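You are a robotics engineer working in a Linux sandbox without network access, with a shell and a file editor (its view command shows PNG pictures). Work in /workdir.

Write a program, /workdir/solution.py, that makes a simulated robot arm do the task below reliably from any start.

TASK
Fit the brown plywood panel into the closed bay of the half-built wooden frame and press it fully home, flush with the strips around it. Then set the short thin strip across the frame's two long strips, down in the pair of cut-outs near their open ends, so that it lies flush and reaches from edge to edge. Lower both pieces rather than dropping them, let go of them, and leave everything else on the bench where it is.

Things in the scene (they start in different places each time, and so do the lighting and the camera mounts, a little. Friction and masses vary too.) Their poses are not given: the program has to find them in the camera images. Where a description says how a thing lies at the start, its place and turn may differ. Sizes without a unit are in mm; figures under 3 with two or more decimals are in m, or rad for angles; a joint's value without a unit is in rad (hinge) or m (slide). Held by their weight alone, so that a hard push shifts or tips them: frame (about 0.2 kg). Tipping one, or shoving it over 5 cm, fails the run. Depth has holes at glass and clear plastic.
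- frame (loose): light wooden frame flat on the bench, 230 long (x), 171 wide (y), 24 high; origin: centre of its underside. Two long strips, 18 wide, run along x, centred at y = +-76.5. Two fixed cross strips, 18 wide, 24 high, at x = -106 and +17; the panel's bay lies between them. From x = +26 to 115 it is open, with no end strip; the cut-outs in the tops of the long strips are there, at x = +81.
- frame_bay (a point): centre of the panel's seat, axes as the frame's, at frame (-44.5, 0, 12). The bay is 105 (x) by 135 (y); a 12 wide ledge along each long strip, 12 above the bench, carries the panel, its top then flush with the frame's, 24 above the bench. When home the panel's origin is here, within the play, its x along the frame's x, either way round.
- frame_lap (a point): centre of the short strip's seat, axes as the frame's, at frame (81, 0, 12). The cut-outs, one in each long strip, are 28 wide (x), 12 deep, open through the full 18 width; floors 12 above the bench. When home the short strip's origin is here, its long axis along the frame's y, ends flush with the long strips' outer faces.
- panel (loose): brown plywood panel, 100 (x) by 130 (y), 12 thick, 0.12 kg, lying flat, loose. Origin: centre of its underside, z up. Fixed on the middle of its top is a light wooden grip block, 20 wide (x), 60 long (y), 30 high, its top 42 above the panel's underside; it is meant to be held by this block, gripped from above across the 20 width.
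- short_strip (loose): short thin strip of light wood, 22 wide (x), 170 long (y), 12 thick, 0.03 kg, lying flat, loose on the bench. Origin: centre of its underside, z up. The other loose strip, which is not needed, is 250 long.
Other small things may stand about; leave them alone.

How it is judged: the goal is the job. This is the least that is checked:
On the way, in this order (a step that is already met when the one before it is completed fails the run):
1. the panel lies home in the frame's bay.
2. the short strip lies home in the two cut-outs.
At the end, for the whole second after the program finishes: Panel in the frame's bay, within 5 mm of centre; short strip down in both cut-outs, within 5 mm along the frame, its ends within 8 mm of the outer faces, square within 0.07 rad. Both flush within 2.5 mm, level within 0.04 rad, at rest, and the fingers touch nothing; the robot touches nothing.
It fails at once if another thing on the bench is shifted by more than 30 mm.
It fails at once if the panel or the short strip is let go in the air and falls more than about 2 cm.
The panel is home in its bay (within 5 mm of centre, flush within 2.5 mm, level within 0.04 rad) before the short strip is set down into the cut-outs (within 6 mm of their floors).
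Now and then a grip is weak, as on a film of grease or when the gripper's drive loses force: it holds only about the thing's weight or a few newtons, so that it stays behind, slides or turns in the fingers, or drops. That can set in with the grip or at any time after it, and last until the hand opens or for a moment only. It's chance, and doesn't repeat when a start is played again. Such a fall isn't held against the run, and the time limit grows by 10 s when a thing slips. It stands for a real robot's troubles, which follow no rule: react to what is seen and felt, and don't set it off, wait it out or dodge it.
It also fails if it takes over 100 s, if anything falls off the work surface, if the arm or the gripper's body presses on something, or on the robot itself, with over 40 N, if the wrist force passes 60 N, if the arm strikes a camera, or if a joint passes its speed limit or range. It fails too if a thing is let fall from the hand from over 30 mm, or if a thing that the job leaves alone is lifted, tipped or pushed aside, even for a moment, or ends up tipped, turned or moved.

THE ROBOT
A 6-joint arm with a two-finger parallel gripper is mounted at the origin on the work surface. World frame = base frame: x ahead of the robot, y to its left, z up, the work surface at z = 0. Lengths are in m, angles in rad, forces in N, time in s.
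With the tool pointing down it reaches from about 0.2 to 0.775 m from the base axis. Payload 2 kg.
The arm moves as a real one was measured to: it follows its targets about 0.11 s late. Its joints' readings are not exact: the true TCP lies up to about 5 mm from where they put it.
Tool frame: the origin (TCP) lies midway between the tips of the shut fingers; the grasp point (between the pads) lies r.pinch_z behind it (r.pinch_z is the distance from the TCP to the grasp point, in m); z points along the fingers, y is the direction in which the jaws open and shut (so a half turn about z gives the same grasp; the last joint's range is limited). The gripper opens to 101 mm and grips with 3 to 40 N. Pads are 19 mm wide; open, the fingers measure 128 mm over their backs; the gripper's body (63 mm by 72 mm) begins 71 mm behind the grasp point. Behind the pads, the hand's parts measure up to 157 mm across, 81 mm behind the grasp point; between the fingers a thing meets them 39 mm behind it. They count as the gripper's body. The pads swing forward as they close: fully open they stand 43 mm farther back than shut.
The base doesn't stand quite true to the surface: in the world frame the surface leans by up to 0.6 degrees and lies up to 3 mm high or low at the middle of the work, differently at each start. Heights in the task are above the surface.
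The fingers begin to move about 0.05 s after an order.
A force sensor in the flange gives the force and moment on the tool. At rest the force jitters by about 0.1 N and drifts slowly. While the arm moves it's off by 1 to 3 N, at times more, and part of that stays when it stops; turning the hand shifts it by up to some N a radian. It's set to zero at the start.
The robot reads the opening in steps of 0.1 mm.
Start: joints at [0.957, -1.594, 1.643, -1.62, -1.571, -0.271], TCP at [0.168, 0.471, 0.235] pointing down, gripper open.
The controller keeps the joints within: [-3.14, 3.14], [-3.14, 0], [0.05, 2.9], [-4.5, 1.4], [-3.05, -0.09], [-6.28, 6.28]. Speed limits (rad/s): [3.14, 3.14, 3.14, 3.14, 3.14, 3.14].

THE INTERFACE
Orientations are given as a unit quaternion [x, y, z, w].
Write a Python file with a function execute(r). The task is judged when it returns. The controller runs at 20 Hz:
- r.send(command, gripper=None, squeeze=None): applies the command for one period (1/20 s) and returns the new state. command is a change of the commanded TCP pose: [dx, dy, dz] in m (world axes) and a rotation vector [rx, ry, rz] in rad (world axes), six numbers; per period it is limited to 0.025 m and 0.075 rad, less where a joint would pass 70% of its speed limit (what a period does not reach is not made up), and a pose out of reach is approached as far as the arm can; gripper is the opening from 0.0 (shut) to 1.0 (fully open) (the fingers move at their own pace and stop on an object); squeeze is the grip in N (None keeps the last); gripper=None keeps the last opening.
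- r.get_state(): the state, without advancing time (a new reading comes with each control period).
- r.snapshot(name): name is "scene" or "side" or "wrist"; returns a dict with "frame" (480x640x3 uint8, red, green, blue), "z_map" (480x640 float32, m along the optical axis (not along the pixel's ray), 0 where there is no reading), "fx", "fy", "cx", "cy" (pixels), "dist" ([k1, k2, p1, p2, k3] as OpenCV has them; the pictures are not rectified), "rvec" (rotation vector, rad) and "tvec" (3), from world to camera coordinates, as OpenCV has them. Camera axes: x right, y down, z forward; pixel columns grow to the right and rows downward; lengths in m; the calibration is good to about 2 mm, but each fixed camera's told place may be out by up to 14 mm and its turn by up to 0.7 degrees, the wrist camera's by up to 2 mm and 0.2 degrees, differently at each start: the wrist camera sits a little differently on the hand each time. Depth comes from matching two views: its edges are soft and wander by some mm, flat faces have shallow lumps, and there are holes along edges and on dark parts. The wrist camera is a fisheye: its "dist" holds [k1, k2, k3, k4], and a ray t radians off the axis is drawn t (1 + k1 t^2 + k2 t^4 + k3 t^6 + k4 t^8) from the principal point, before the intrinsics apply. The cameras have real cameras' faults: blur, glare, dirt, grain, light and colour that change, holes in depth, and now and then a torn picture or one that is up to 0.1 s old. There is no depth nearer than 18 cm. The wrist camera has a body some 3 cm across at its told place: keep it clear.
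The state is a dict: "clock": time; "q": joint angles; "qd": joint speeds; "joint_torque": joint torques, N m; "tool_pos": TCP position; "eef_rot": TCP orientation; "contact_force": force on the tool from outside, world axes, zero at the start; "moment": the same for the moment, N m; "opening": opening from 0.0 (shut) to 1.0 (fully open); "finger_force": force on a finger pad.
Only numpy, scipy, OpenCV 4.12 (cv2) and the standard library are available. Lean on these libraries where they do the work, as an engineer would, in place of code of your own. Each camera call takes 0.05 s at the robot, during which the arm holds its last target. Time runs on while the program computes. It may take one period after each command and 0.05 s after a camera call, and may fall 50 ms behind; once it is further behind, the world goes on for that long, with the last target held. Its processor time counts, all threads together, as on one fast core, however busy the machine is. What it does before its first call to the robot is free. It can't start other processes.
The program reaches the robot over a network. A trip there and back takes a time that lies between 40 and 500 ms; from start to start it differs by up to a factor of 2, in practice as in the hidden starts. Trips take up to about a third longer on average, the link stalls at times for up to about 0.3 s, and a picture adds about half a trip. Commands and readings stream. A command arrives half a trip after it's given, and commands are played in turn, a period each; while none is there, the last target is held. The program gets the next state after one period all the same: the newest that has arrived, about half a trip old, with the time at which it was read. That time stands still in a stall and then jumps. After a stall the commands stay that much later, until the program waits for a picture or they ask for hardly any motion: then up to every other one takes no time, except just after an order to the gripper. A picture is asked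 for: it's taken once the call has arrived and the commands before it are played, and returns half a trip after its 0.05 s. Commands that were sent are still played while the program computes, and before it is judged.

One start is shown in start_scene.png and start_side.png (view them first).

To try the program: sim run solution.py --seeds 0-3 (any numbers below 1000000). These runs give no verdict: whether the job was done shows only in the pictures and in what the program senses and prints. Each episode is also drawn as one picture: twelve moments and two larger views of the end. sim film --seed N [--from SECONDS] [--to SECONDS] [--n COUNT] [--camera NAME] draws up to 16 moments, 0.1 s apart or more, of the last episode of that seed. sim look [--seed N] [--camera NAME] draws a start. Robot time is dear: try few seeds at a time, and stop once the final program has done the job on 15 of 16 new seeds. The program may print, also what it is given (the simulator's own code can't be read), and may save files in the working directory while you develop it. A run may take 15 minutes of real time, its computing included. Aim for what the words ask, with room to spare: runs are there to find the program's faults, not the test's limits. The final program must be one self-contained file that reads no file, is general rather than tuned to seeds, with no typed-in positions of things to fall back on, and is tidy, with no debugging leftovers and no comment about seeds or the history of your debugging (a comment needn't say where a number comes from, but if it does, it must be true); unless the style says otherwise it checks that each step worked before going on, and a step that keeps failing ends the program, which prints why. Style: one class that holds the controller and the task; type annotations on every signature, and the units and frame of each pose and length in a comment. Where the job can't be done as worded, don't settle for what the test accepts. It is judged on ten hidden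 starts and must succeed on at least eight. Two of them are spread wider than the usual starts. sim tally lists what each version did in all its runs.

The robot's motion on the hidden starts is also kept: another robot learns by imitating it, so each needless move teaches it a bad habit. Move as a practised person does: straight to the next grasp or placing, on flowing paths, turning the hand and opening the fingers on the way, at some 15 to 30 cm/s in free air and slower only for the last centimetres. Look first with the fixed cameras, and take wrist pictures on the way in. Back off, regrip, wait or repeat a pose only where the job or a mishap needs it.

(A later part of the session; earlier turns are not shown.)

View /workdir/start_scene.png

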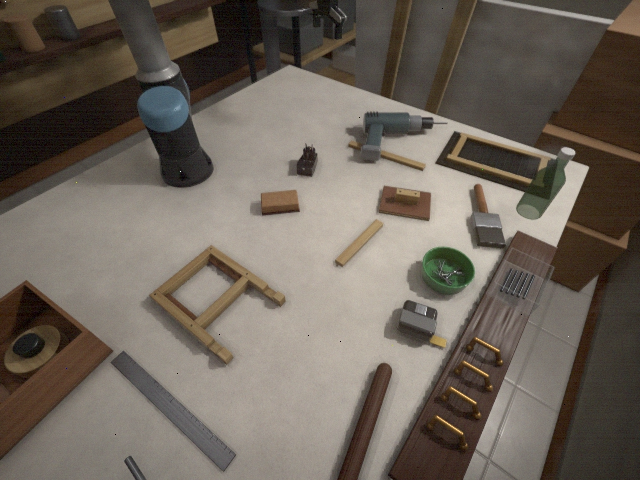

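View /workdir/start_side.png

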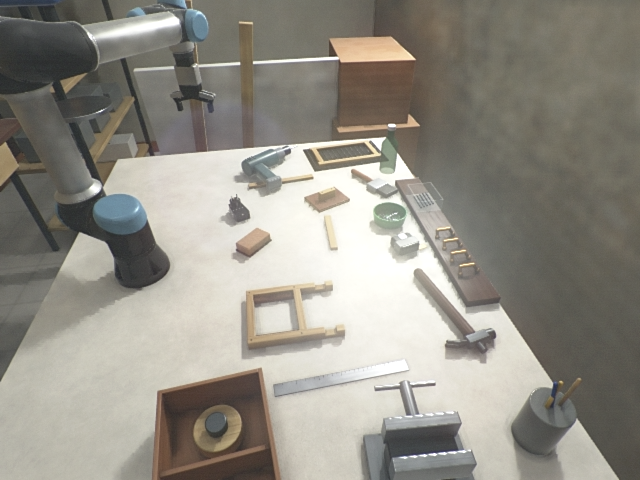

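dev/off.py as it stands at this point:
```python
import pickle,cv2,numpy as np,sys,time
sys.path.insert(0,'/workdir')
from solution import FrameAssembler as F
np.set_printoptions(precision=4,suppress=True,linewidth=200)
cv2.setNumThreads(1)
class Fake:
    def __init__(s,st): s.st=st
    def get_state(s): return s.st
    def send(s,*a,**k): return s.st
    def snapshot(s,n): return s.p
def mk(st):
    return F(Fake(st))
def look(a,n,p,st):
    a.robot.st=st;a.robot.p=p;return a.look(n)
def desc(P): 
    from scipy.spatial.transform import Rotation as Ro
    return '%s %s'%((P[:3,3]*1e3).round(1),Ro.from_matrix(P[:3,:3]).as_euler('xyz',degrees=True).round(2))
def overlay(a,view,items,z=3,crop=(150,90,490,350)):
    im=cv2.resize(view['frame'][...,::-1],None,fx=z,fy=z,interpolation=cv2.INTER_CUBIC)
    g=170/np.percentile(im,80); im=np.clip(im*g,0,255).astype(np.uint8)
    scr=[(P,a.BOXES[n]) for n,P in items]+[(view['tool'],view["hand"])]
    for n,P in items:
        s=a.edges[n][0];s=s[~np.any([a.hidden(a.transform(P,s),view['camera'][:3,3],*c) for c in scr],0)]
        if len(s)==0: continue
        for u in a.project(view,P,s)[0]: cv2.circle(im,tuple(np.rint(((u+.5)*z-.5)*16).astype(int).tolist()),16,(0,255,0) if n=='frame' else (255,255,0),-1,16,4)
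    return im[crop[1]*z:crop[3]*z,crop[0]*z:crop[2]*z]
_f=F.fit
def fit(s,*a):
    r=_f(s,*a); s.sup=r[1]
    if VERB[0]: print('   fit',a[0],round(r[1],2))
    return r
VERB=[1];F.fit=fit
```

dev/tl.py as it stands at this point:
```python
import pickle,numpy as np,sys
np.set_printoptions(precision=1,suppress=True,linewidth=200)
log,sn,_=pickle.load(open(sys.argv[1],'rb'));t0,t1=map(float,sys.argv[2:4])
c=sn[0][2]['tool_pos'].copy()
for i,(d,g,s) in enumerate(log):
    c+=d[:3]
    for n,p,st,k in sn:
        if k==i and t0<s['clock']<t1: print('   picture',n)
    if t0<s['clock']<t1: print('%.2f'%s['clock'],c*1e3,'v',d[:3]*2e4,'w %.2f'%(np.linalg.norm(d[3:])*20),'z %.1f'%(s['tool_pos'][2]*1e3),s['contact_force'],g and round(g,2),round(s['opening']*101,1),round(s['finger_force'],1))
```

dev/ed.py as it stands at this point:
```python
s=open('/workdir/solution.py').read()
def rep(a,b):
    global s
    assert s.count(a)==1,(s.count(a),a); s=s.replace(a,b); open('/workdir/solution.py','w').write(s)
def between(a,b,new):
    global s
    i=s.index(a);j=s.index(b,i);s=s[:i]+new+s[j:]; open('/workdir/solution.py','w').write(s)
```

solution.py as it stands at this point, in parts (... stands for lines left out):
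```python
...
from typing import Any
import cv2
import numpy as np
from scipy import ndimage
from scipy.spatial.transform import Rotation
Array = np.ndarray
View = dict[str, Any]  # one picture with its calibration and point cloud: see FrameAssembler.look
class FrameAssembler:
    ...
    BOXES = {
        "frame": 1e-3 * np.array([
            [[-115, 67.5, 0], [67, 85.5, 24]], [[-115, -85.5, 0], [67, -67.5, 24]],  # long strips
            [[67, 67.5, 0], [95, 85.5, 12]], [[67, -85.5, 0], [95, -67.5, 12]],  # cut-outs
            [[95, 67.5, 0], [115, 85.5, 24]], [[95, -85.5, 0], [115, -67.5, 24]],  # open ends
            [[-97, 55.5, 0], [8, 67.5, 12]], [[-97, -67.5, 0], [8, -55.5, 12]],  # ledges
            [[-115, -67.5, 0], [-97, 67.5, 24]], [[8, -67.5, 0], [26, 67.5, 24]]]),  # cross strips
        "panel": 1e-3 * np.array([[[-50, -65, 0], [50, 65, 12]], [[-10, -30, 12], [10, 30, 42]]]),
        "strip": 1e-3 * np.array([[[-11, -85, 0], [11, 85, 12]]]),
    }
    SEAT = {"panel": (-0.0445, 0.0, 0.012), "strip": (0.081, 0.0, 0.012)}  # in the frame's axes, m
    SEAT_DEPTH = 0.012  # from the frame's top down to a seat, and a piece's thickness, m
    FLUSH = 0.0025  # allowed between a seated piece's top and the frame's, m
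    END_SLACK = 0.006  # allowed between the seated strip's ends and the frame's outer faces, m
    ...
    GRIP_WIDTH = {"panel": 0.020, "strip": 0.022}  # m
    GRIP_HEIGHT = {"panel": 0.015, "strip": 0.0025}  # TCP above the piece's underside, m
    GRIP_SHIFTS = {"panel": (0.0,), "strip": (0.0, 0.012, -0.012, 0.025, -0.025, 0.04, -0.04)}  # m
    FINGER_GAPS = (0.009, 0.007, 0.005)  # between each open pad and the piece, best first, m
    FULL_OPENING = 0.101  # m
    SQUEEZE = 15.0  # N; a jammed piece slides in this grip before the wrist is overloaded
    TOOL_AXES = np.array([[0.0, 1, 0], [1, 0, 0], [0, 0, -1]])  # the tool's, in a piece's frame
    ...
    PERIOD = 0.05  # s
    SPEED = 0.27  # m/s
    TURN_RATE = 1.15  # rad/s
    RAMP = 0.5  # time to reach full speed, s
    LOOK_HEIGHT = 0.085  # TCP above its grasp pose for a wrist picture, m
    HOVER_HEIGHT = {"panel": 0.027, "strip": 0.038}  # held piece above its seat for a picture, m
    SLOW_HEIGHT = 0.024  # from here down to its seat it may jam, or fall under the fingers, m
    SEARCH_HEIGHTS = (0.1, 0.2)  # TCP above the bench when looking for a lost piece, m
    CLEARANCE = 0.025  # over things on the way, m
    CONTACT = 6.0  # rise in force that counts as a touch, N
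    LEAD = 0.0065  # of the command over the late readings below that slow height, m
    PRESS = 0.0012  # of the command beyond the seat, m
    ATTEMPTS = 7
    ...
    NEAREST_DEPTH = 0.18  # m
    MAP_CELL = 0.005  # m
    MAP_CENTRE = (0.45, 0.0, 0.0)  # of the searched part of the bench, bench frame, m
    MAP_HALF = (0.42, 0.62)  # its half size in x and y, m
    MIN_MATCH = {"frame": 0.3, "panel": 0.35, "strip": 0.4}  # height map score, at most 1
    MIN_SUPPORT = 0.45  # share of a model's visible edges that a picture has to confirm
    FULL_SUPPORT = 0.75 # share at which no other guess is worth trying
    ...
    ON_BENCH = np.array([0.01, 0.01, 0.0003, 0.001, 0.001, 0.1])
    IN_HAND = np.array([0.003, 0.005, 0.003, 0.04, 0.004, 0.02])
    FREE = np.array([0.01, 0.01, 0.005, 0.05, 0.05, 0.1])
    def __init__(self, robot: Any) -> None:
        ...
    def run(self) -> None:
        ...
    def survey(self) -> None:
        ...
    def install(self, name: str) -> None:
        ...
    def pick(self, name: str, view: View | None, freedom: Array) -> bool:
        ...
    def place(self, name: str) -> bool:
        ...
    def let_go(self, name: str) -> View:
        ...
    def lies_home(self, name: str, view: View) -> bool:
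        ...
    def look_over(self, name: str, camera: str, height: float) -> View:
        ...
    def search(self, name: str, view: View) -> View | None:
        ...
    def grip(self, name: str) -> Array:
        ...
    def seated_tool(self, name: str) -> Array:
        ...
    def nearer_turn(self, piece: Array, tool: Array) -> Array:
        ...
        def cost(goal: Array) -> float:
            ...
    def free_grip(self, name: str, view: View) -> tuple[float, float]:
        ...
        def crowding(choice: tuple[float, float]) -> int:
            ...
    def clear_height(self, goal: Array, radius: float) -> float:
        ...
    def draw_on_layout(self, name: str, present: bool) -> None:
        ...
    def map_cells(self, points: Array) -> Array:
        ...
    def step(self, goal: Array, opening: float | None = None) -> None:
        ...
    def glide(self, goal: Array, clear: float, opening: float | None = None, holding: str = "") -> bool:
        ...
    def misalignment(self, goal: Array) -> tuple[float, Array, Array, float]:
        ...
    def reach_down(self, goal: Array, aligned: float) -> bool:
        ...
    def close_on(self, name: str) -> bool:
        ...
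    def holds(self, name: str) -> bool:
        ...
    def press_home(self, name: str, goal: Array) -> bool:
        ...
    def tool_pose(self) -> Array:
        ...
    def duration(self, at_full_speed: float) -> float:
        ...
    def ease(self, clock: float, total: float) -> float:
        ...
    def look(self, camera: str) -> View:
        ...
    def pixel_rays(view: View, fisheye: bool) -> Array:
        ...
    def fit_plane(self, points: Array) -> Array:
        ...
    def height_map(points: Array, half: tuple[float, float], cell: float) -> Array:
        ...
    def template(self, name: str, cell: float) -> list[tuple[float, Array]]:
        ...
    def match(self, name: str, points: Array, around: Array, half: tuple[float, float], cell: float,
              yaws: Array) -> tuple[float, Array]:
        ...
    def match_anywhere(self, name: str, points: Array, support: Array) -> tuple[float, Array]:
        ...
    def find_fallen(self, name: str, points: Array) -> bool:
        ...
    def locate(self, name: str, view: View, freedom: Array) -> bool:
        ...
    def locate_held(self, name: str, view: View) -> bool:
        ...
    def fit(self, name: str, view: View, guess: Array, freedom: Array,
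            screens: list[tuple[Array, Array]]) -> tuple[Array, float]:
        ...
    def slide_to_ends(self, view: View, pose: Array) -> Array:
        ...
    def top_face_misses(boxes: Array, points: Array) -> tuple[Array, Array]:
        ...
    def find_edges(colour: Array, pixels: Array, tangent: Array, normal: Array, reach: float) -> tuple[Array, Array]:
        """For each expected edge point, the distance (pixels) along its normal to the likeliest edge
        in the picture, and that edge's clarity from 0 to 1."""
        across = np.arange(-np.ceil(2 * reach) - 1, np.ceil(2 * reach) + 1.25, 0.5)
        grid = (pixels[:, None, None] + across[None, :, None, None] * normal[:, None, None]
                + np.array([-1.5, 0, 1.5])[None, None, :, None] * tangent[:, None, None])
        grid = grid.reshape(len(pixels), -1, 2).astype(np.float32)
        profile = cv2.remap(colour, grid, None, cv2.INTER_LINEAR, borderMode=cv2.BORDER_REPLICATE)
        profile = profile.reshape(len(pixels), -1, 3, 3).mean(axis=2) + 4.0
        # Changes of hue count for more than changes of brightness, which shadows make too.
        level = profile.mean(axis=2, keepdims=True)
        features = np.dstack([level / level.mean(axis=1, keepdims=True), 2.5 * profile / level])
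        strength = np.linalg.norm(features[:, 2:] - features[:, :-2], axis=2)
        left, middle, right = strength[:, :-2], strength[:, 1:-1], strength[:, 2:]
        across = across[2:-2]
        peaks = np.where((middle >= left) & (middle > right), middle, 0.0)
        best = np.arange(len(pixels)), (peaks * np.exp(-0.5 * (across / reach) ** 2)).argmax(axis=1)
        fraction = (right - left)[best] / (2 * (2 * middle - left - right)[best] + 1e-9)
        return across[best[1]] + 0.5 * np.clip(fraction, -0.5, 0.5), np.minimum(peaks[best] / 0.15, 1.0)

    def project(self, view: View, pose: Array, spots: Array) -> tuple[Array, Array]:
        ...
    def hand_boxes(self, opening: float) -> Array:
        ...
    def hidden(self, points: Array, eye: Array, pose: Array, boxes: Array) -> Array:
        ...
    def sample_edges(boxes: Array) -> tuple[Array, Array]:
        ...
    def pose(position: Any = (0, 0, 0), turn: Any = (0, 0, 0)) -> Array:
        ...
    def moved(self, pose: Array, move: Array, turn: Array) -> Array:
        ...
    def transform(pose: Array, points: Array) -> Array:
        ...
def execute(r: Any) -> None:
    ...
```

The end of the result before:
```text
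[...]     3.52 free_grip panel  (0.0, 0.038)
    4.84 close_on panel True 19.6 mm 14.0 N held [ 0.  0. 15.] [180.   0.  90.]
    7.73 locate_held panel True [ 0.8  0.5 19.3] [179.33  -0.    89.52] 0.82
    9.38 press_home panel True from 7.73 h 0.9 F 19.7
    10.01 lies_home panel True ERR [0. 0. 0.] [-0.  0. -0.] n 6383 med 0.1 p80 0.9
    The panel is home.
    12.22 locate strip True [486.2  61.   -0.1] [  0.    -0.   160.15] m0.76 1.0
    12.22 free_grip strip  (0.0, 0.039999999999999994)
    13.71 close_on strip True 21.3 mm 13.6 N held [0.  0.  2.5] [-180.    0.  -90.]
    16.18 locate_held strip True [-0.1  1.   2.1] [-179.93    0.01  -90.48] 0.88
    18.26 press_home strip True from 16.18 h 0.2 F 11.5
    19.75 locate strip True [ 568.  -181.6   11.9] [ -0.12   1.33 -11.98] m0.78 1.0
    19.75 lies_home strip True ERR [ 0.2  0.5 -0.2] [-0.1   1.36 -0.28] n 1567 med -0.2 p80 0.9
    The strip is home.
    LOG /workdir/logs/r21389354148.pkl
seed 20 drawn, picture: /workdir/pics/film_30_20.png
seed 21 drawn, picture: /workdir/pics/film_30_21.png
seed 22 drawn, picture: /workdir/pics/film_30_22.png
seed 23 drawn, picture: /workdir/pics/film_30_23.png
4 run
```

```bash
cd /workdir; cat > dev/t6.py <<'E'
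from off import *
ims=[]
for f in('r21387707168','r21391546195'):
    log,sn,ex=pickle.load(open(f'logs/{f}.pkl','rb'));a=mk(sn[0][2])
    for k in(1,2):
        v=look(a,*sn[k][:3]);it={n:P for kk,n,P,s in ex if kk==k}
        ims.append(overlay(a,v,[('panel',it['panel'])],z=5,crop=(205,165,395,335)))
        fa,ri=a.top_face_misses(a.BOXES['panel'],a.transform(np.linalg.inv(it['panel'])@a.bench,v['points']));print(len(ri),np.percentile(ri,[10,50,90])*1e3)
cv2.imwrite('dev/o.png',np.vstack([np.hstack(ims[:2]),np.hstack(ims[2:])]))
E
python3 dev/t6.py; python3 dev/tl.py logs/r21387707168.pkl 7.3 10 | cut -c1-130
```

View /workdir/dev/o.png

```text
5469 [-0.8817  0.0385  0.961 ]
4013 [-0.8159 -0.0126  0.9026]
5666 [-0.8914  0.0132  0.9693]
3807 [-0.7587  0.0381  0.9819]
   picture wrist
7.53 [ 444.1 -200.1   52.7] v [  1.3  -2.8 -30. ] w 0.02 z 54.1 [-2.5 -0.9 -0.8] None 19.6 13.7
7.58 [ 444.4 -200.8   50.4] v [  6.9 -14.8 -45.1] w 0.13 z 54.1 [-2.7 -0.8 -1. ] None 19.6 13.7
7.63 [ 444.9 -201.9   48.9] v [ 10.3 -22.3 -31.6] w 0.20 z 54.1 [-2.5 -0.6 -1.1] None 19.6 13.7
7.68 [ 445.3 -202.7   47.8] v [  6.9 -14.8 -22.1] w 0.13 z 54.1 [-2.4 -0.6 -1.1] None 19.6 13.7
7.73 [ 445.3 -202.8   46.8] v [  1.3  -2.8 -20. ] w 0.02 z 54.1 [-2.8 -0.7 -0.7] None 19.6 13.7
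7.78 [ 445.3 -202.8   45.8] v [ -0.   0. -20.] w 0.00 z 53.7 [-2.7  0.1 -0.1] None 19.6 13.7
7.83 [ 445.3 -202.8   44.8] v [ -0.   0. -20.] w 0.00 z 52.7 [-2.4  0.8 -0.3] None 19.6 13.7
7.88 [ 445.3 -202.8   43.8] v [ -0.   0. -20.] w 0.00 z 51.2 [-1.9  0.5 -0.7] None 19.6 13.7
7.93 [ 445.3 -202.8   42.9] v [ -0.    0.  -17.4] w 0.00 z 49.6 [-2.6 -0.8 -1.1] None 19.6 13.7
7.97 [ 445.3 -202.8   42.4] v [-0.   0.  -8.7] w 0.00 z 48.7 [-2.1 -0.5 -0.8] None 19.6 13.7
8.03 [ 445.3 -202.8   42.2] v [-0.   0.  -4.4] w 0.00 z 47.4 [-2.2 -0.4 -0.6] None 19.6 13.7
8.07 [ 445.3 -202.8   41.6] v [ -0.    0.  -13.6] w 0.00 z 46.5 [-2.4  0.3 -0.6] None 19.6 13.7
8.12 [ 445.3 -202.8   40.8] v [ -0.    0.  -15.6] w 0.00 z 45.5 [-2.   0.  -0.5] None 19.6 13.7
8.18 [ 445.3 -202.8   39.9] v [ -0.    0.  -17.8] w 0.00 z 44.5 [-1.6  0.2 -0.9] None 19.6 13.7
8.23 [ 445.3 -202.8   38.9] v [ -0.    0.  -18.9] w 0.00 z 43.4 [-2.5 -0.7 -0.4] None 19.6 13.7
8.28 [ 445.3 -202.8   37.9] v [ -0.   0. -20.] w 0.00 z 42.8 [-3.2 -0.6 -0.2] None 19.6 13.7
8.33 [ 445.3 -202.8   37.1] v [ -0.    0.  -16.5] w 0.00 z 42.3 [-3.  -0.7 -0.7] None 19.6 13.7
8.38 [ 445.3 -202.8   36.5] v [ -0.    0.  -12.9] w 0.00 z 41.9 [-2.8 -1.  -0.5] None 19.6 13.7
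8.43 [ 445.3 -202.8   35.9] v [ -0.    0.  -10.7] w 0.00 z 41.2 [-2.3 -0.8 -0.8] None 19.6 13.7
8.48 [ 445.3 -202.8   35.3] v [ -0.    0.  -11.8] w 0.00 z 40.3 [-2.1 -1.2 -0.7] None 19.6 13.7
8.53 [ 445.3 -202.8   34.6] v [ -0.    0.  -15.1] w 0.00 z 39.4 [-2.4 -0.3 -1.7] None 19.6 13.7
8.58 [ 445.3 -202.8   33.8] v [ -0.    0.  -16.4] w 0.00 z 38.5 [-2.5 -0.8 -1.1] None 19.6 13.7
8.63 [ 445.3 -202.8   32.9] v [ -0.    0.  -17.6] w 0.00 z 37.6 [-2.5 -0.4 -0.9] None 19.6 13.7
8.68 [ 445.3 -202.8   32. ] v [ -0.    0.  -17.6] w 0.00 z 36.9 [-2.3 -1.1 -1. ] None 19.6 13.7
8.73 [ 445.3 -202.8   31.2] v [ -0.    0.  -16.4] w 0.00 z 36.2 [-2.6 -0.7 -1.2] None 19.6 13.7
8.78 [ 445.3 -202.8   30.5] v [ -0.    0.  -14.5] w 0.00 z 35.6 [-2.2 -0.8 -1. ] None 19.6 13.7
8.81 [ 445.3 -202.8   29.8] v [ -0.    0.  -13.5] w 0.00 z 35.3 [-2.3 -1.  -0.8] None 19.6 13.7
8.88 [ 445.3 -202.8   29.3] v [ -0.   0. -10.] w 0.00 z 34.2 [-2.9 -1.1 -0.5] None 19.6 13.7
8.93 [ 445.3 -202.8   28.5] v [ -0.   0. -16.] w 0.00 z 33.5 [-3.2 -0.9 -0.6] None 19.6 13.7
8.97 [ 445.3 -202.8   27.7] v [ -0.   0. -15.] w 0.00 z 32.8 [-2.8 -1.1 -0.9] None 19.6 13.7
9.03 [ 445.3 -202.8   27. ] v [ -0.    0.  -14.5] w 0.00 z 31.8 [-2.2 -1.1 -0.6] None 19.6 13.7
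9.08 [ 445.3 -202.8   26.2] v [ -0.    0.  -17.2] w 0.00 z 30.9 [-1.9 -0.6 -0.9] None 19.6 13.7
9.13 [ 445.3 -202.8   25.3] v [ -0.    0.  -17.8] w 0.00 z 30.2 [-2.  -0.9 -1.1] None 19.6 13.7
9.18 [ 445.3 -202.8   24.5] v [ -0.    0.  -15.8] w 0.00 z 29.6 [-3.1 -0.2 -0.9] None 19.6 13.7
9.22 [ 445.3 -202.8   23.8] v [ -0.    0.  -14.1] w 0.00 z 29.0 [-2.6  0.2 -0.8] None 19.6 13.7
9.28 [ 445.3 -202.8   23.3] v [-0.   0.  -9.1] w 0.00 z 28.1 [-2.  -0.  -0.5] None 19.6 13.7
9.33 [ 445.3 -202.8   23.3] v [0. 0. 0.] w 0.00 z 27.4 [-2.3 -0.5 -0. ] None 19.6 13.7
9.38 [ 445.3 -202.8   23.3] v [0. 0. 0.] w 0.00 z 26.6 [-2.3 -0.3  1.2] None 19.6 13.8
9.40 [ 445.3 -202.8   23.3] v [0. 0. 0.] w 0.00 z 26.3 [-5.4  2.7 17.6] None 19.6 16.4
9.48 [ 445.3 -202.8   23.3] v [0. 0. 0.] w 0.00 z 26.1 [-7.1  4.  31.2] 0.38 19.6 18.0
9.53 [ 445.3 -202.8   23.3] v [0. 0. 0.] w 0.00 z 26.0 [-7.4  3.6 35.6] 0.38 19.6 18.6
9.58 [ 445.3 -202.8   23.3] v [0. 0. 0.] w 0.00 z 25.6 [-7.7  4.  35. ] 0.38 19.6 18.7
9.63 [ 445.3 -202.8   23.3] v [0. 0. 0.] w 0.00 z 25.4 [-7.9  3.7 34.2] 0.38 19.6 18.7
9.68 [ 445.3 -202.8   23.3] v [0. 0. 0.] w 0.00 z 25.4 [-9.   4.6 37.1] 0.38 19.6 19.1
9.72 [ 445.3 -202.8   23.3] v [0. 0. 0.] w 0.00 z 25.4 [-1.2 -2.5  6.6] None 20.2 0.9
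9.78 [ 445.3 -202.8   23.3] v [0. 0. 0.] w 0.00 z 24.1 [-2.7 -0.5  0.6] None 25.7 0.0
```

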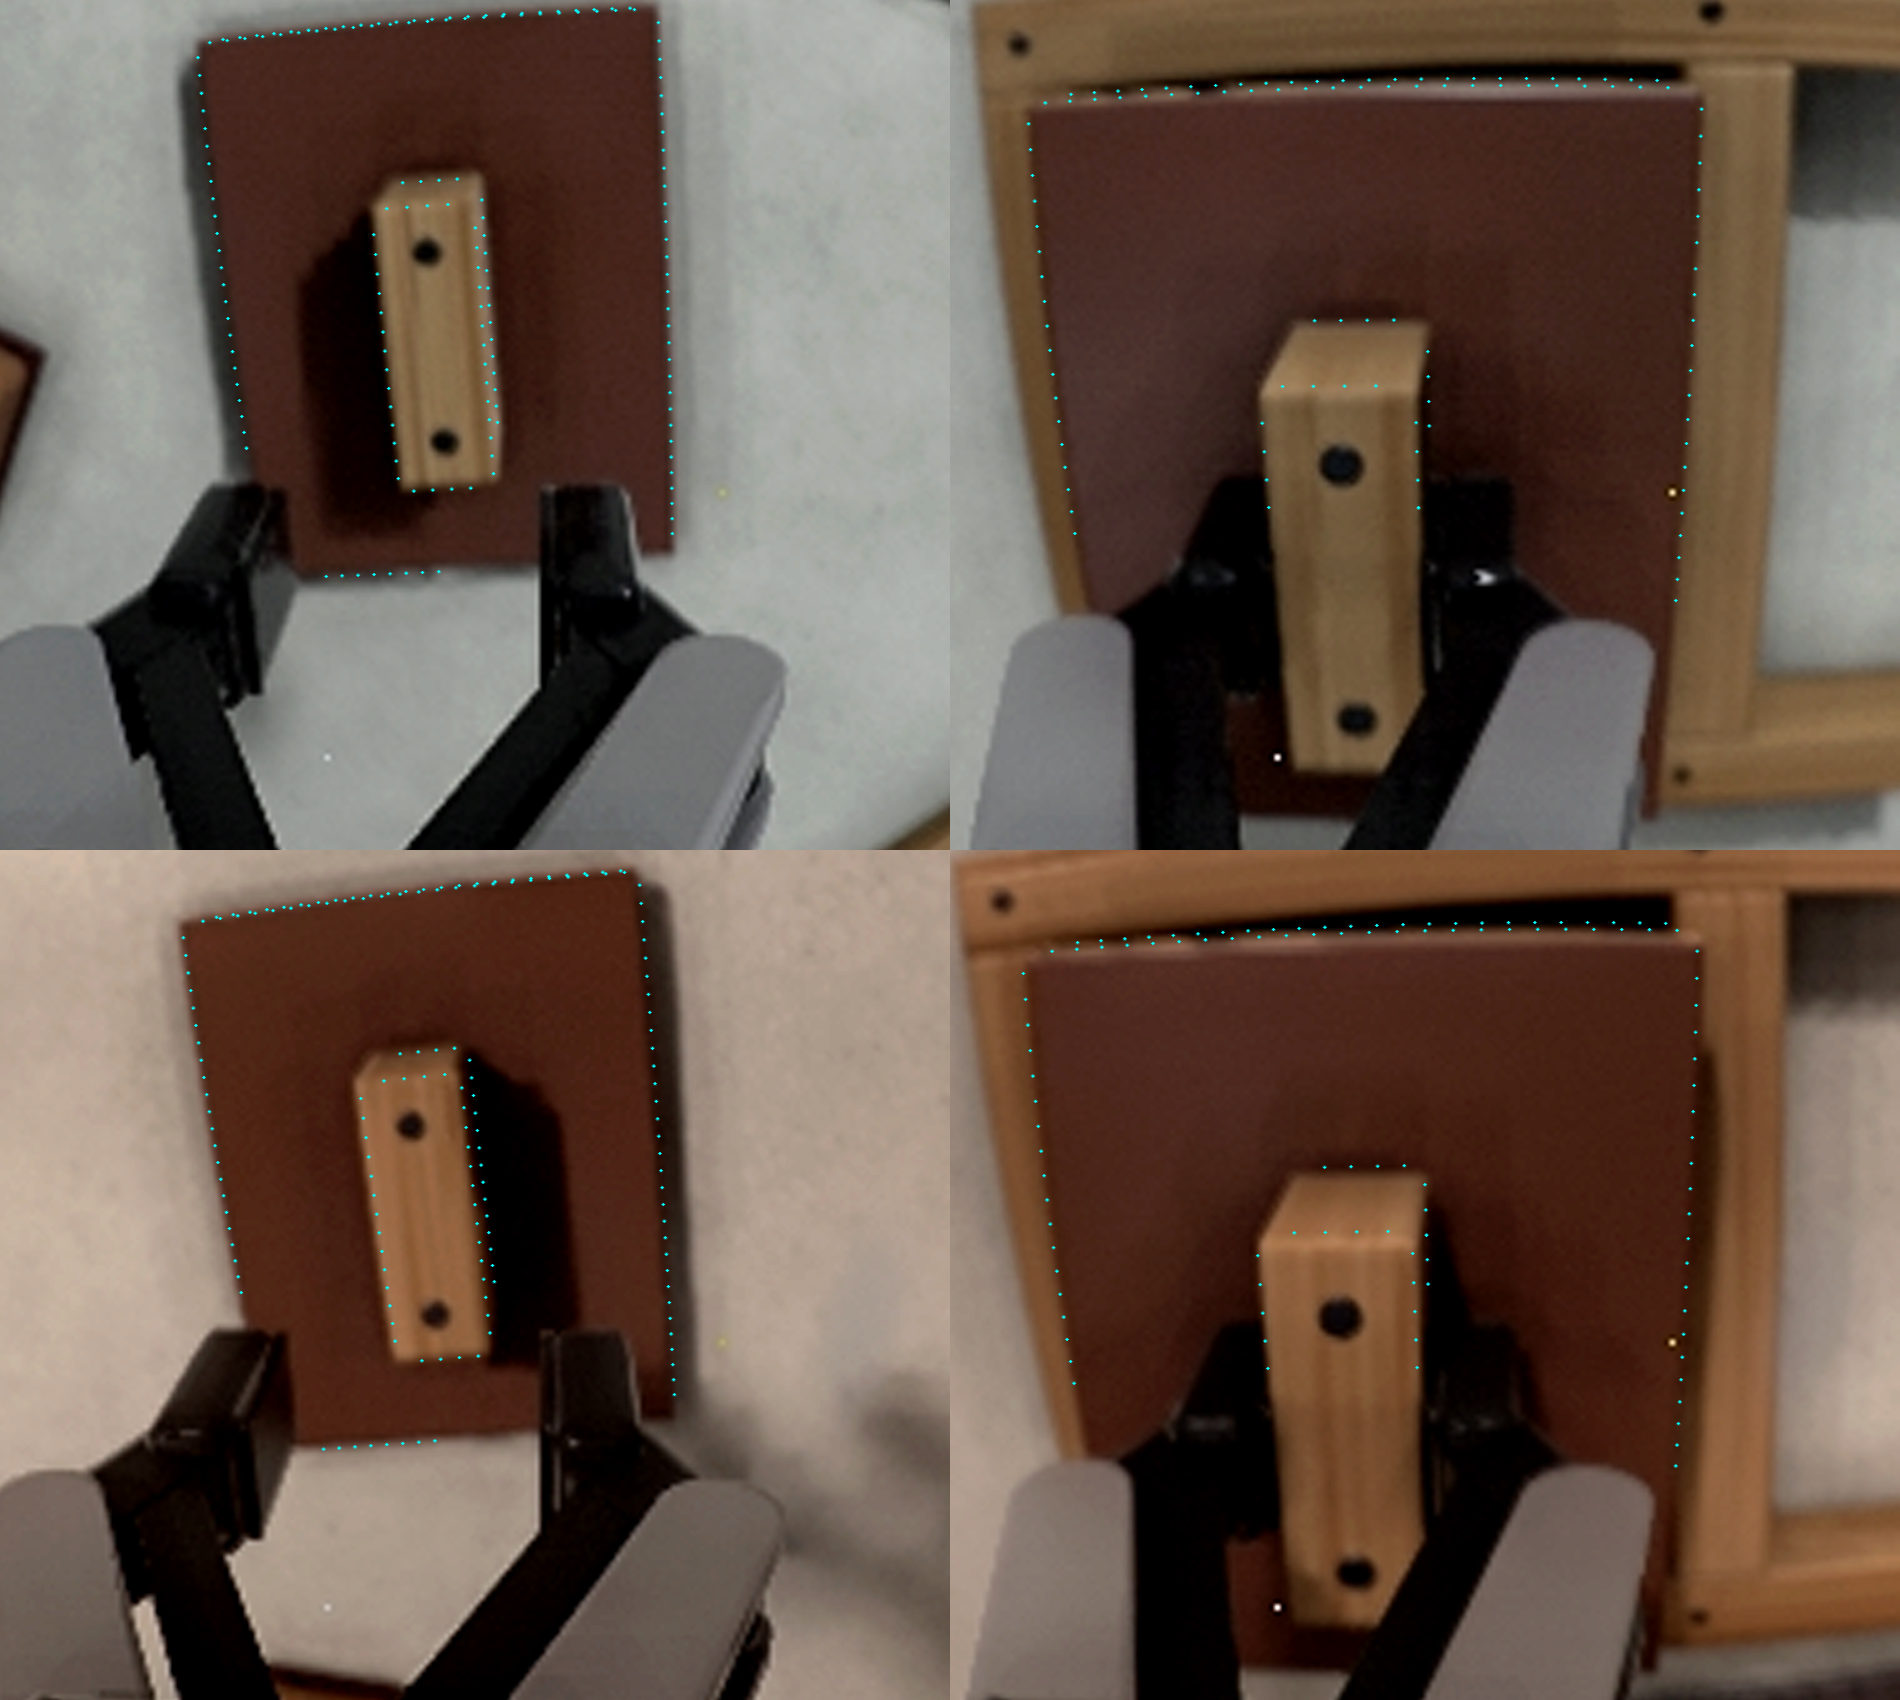

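```bash
cd /workdir; cat > dev/t7.py <<'E'
from off import *
import glob
from scipy.spatial.transform import Rotation as Ro
VERB[0]=0
d=pickle.load(open('data/s0.pkl','rb'));a=mk(d['state']);v=look(a,'wrist',d['wrist'][0],d['state']);M=np.linalg.inv(v['tool'])@v['camera']
out=[];ms=[]
for f in sorted(glob.glob('logs/r2[01][0-9]*.pkl'))[1:]:
    log,sn,ex=pickle.load(open(f,'rb'));a=mk(sn[0][2])
    e={(k,n):P for k,n,P,s in ex}
    if (1,'panel') not in e or (2,'frame') not in e or (2,'panel') not in e or sn[2][2]['opening']>.21: continue
    v=look(a,*sn[1][:3]);m1=(np.linalg.inv(v['tool'])@v['camera']-M)[:3,3]
    P,s1=a.fit('panel',v,e[1,'panel']@a.pose((.001,-.001,0)),a.ON_BENCH,[])
    i=next(i for i,(c,g,s) in enumerate(log) if s['finger_force']>8);a.state=log[i][2];H=np.linalg.inv(a.tool_pose())@P;H[1,3]=0
    v=look(a,*sn[2][:3]);m2=(np.linalg.inv(v['tool'])@v['camera']-M)[:3,3];T=v['camera']@np.linalg.inv(M)
    Q,s2=a.fit('panel',v,T@H,a.IN_HAND,[]);Hq=np.linalg.inv(T)@Q
    Fr,s3=a.fit('frame',v,e[2,'frame'],a.ON_BENCH,[(Q,a.BOXES['panel'])])
    out.append(np.r_[(Hq-H)[:3,3]*1e3,np.degrees(Ro.from_matrix(Hq[:3,:3]@H[:3,:3].T).as_rotvec()),s1,s2,s3]);ms.append(np.r_[m1,m2]*1e3)
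    if len(sys.argv)>1: print(f[-8:],out[-1].round(2),ms[-1].round(1))
o=np.array(out);print('median',np.median(o,0).round(2),'mad',np.median(abs(o-np.median(o,0)),0).round(2),'min',o.min(0)[6:].round(2),'max x',abs(o[:,0]).max().round(2))
E
python3 dev/t7.py v
python3 - <<'E'
import sys;sys.path.insert(0,'dev')
from ed import *
between('''        level = profile.mean(axis=2, keepdims=True)''','''        left, middle''','''        step = profile[:, 2:] - profile[:, :-2]
        hue = profile.mean(axis=1, keepdims=True) + 2 * profile[:, 1:-1]
        hue /= np.linalg.norm(hue, axis=2, keepdims=True)
        brighter = (step * hue).sum(axis=2)
        recoloured = np.linalg.norm(step - brighter[..., None] * hue, axis=2)
        strength = np.hypot(0.6 * brighter, 2.5 * recoloured) / profile.mean(axis=(1, 2))[:, None]
''')
E
python3 dev/t7.py v
```

```text
8456.pkl [ 0.33  1.03  0.15  0.01 -0.17 -0.47  0.87  0.81  0.83] [ 0.1 -0.   0.   0.1  0.  -0. ]
5683.pkl [ 1.02  0.03  0.07  0.01 -0.01 -0.29  0.82  0.78  0.93] [ 0.1 -0.1  0.1  0.1  0.3 -0. ]
2264.pkl [ 1.57  0.46 -0.29  0.06 -0.14  0.21  0.92  0.73  0.89] [-0.1 -0.1  0.   0.6  0.2  0. ]
5827.pkl [ 1.33  0.18  3.12  0.06 -0.4   0.25  0.98  0.88  0.86] [-0.1 -0.1  0.1  0.   0.1  0. ]
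6925.pkl [ 1.57  1.2  -0.25 -0.   -0.22 -0.27  0.94  0.73  0.89] [-0.1 -0.1  0.1  0.1  0.1  0. ]
6006.pkl [ 1.03  0.04  0.02  0.03  0.   -0.31  0.79  0.79  0.94] [ 0.1 -0.1  0.1  0.1  0.3 -0. ]
1369.pkl [ 0.72  1.08  0.12  0.01 -0.25  0.02  0.95  0.82  0.93] [ 0.2  0.1 -0.1  0.1 -0.1 -0.8]
7168.pkl [ 1.43  0.41 -0.25  0.02 -0.27 -0.15  0.88  0.81  0.9 ] [ 0.5  0.2 -0.1  0.  -0.  -1.7]
4148.pkl [ 0.81  0.5   5.18 -0.   -0.66 -0.32  0.93  0.83  0.84] [ 0.1  0.   0.  -0.  -0.  -1. ]
6195.pkl [ 2.23  0.32 -0.55  0.02 -0.2  -0.69  0.92  0.91  0.9 ] [-0.  -0.3  0.   0.  -0.1 -0.7]
9190.pkl [ 1.27  0.71 -0.67  0.04 -0.1  -0.2   0.96  0.8   0.89] [ 0.  -0.1  0.   0.  -0.1 -0.6]
median [ 1.27  0.46  0.02  0.02 -0.2  -0.27  0.92  0.81  0.89] mad [0.29 0.28 0.27 0.02 0.06 0.12 0.04 0.02 0.03] min [0.79 0.73 0.83] max x 2.23
8456.pkl [-0.03  0.94  0.13  0.01 -0.2  -0.33  0.89  0.8   0.89] [ 0.1 -0.   0.   0.1  0.  -0. ]
5683.pkl [ 0.51 -0.46  0.04 -0.01 -0.05 -0.12  0.9   0.8   0.94] [ 0.1 -0.1  0.1  0.1  0.3 -0. ]
2264.pkl [ 1.24  0.43 -0.29  0.06 -0.15  0.21  0.92  0.73  0.91] [-0.1 -0.1  0.   0.6  0.2  0. ]
5827.pkl [ 0.85  0.23  3.07  0.08 -0.42  0.49  1.    0.82  0.9 ] [-0.1 -0.1  0.1  0.   0.1  0. ]
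6925.pkl [ 1.22  0.99 -0.25  0.02 -0.19 -0.04  0.92  0.74  0.88] [-0.1 -0.1  0.1  0.1  0.1  0. ]
6006.pkl [ 0.5  -0.47 -0.01  0.01 -0.05 -0.2   0.91  0.78  0.94] [ 0.1 -0.1  0.1  0.1  0.3 -0. ]
1369.pkl [ 0.33  1.09  0.11  0.01 -0.25 -0.22  1.    0.79  0.93] [ 0.2  0.1 -0.1  0.1 -0.1 -0.8]
7168.pkl [ 0.7   0.5  -0.25  0.03 -0.23  0.08  0.96  0.79  0.9 ] [ 0.5  0.2 -0.1  0.  -0.  -1.7]
4148.pkl [ 0.34  0.32  5.17  0.01 -0.67 -0.17  0.88  0.84  0.89] [ 0.1  0.   0.  -0.  -0.  -1. ]
6195.pkl [ 1.03 -0.   -0.56  0.05 -0.25 -0.28  0.93  0.81  0.89] [-0.  -0.3  0.   0.  -0.1 -0.7]
9190.pkl [ 0.9   0.29 -0.61  0.04 -0.2   0.03  0.99  0.78  0.89] [ 0.  -0.1  0.   0.  -0.1 -0.6]
median [ 0.7   0.32 -0.01  0.02 -0.2  -0.12  0.92  0.79  0.9 ] mad [0.34 0.32 0.25 0.01 0.05 0.15 0.04 0.02 0.01] min [0.88 0.73 0.88] max x 1.24
```

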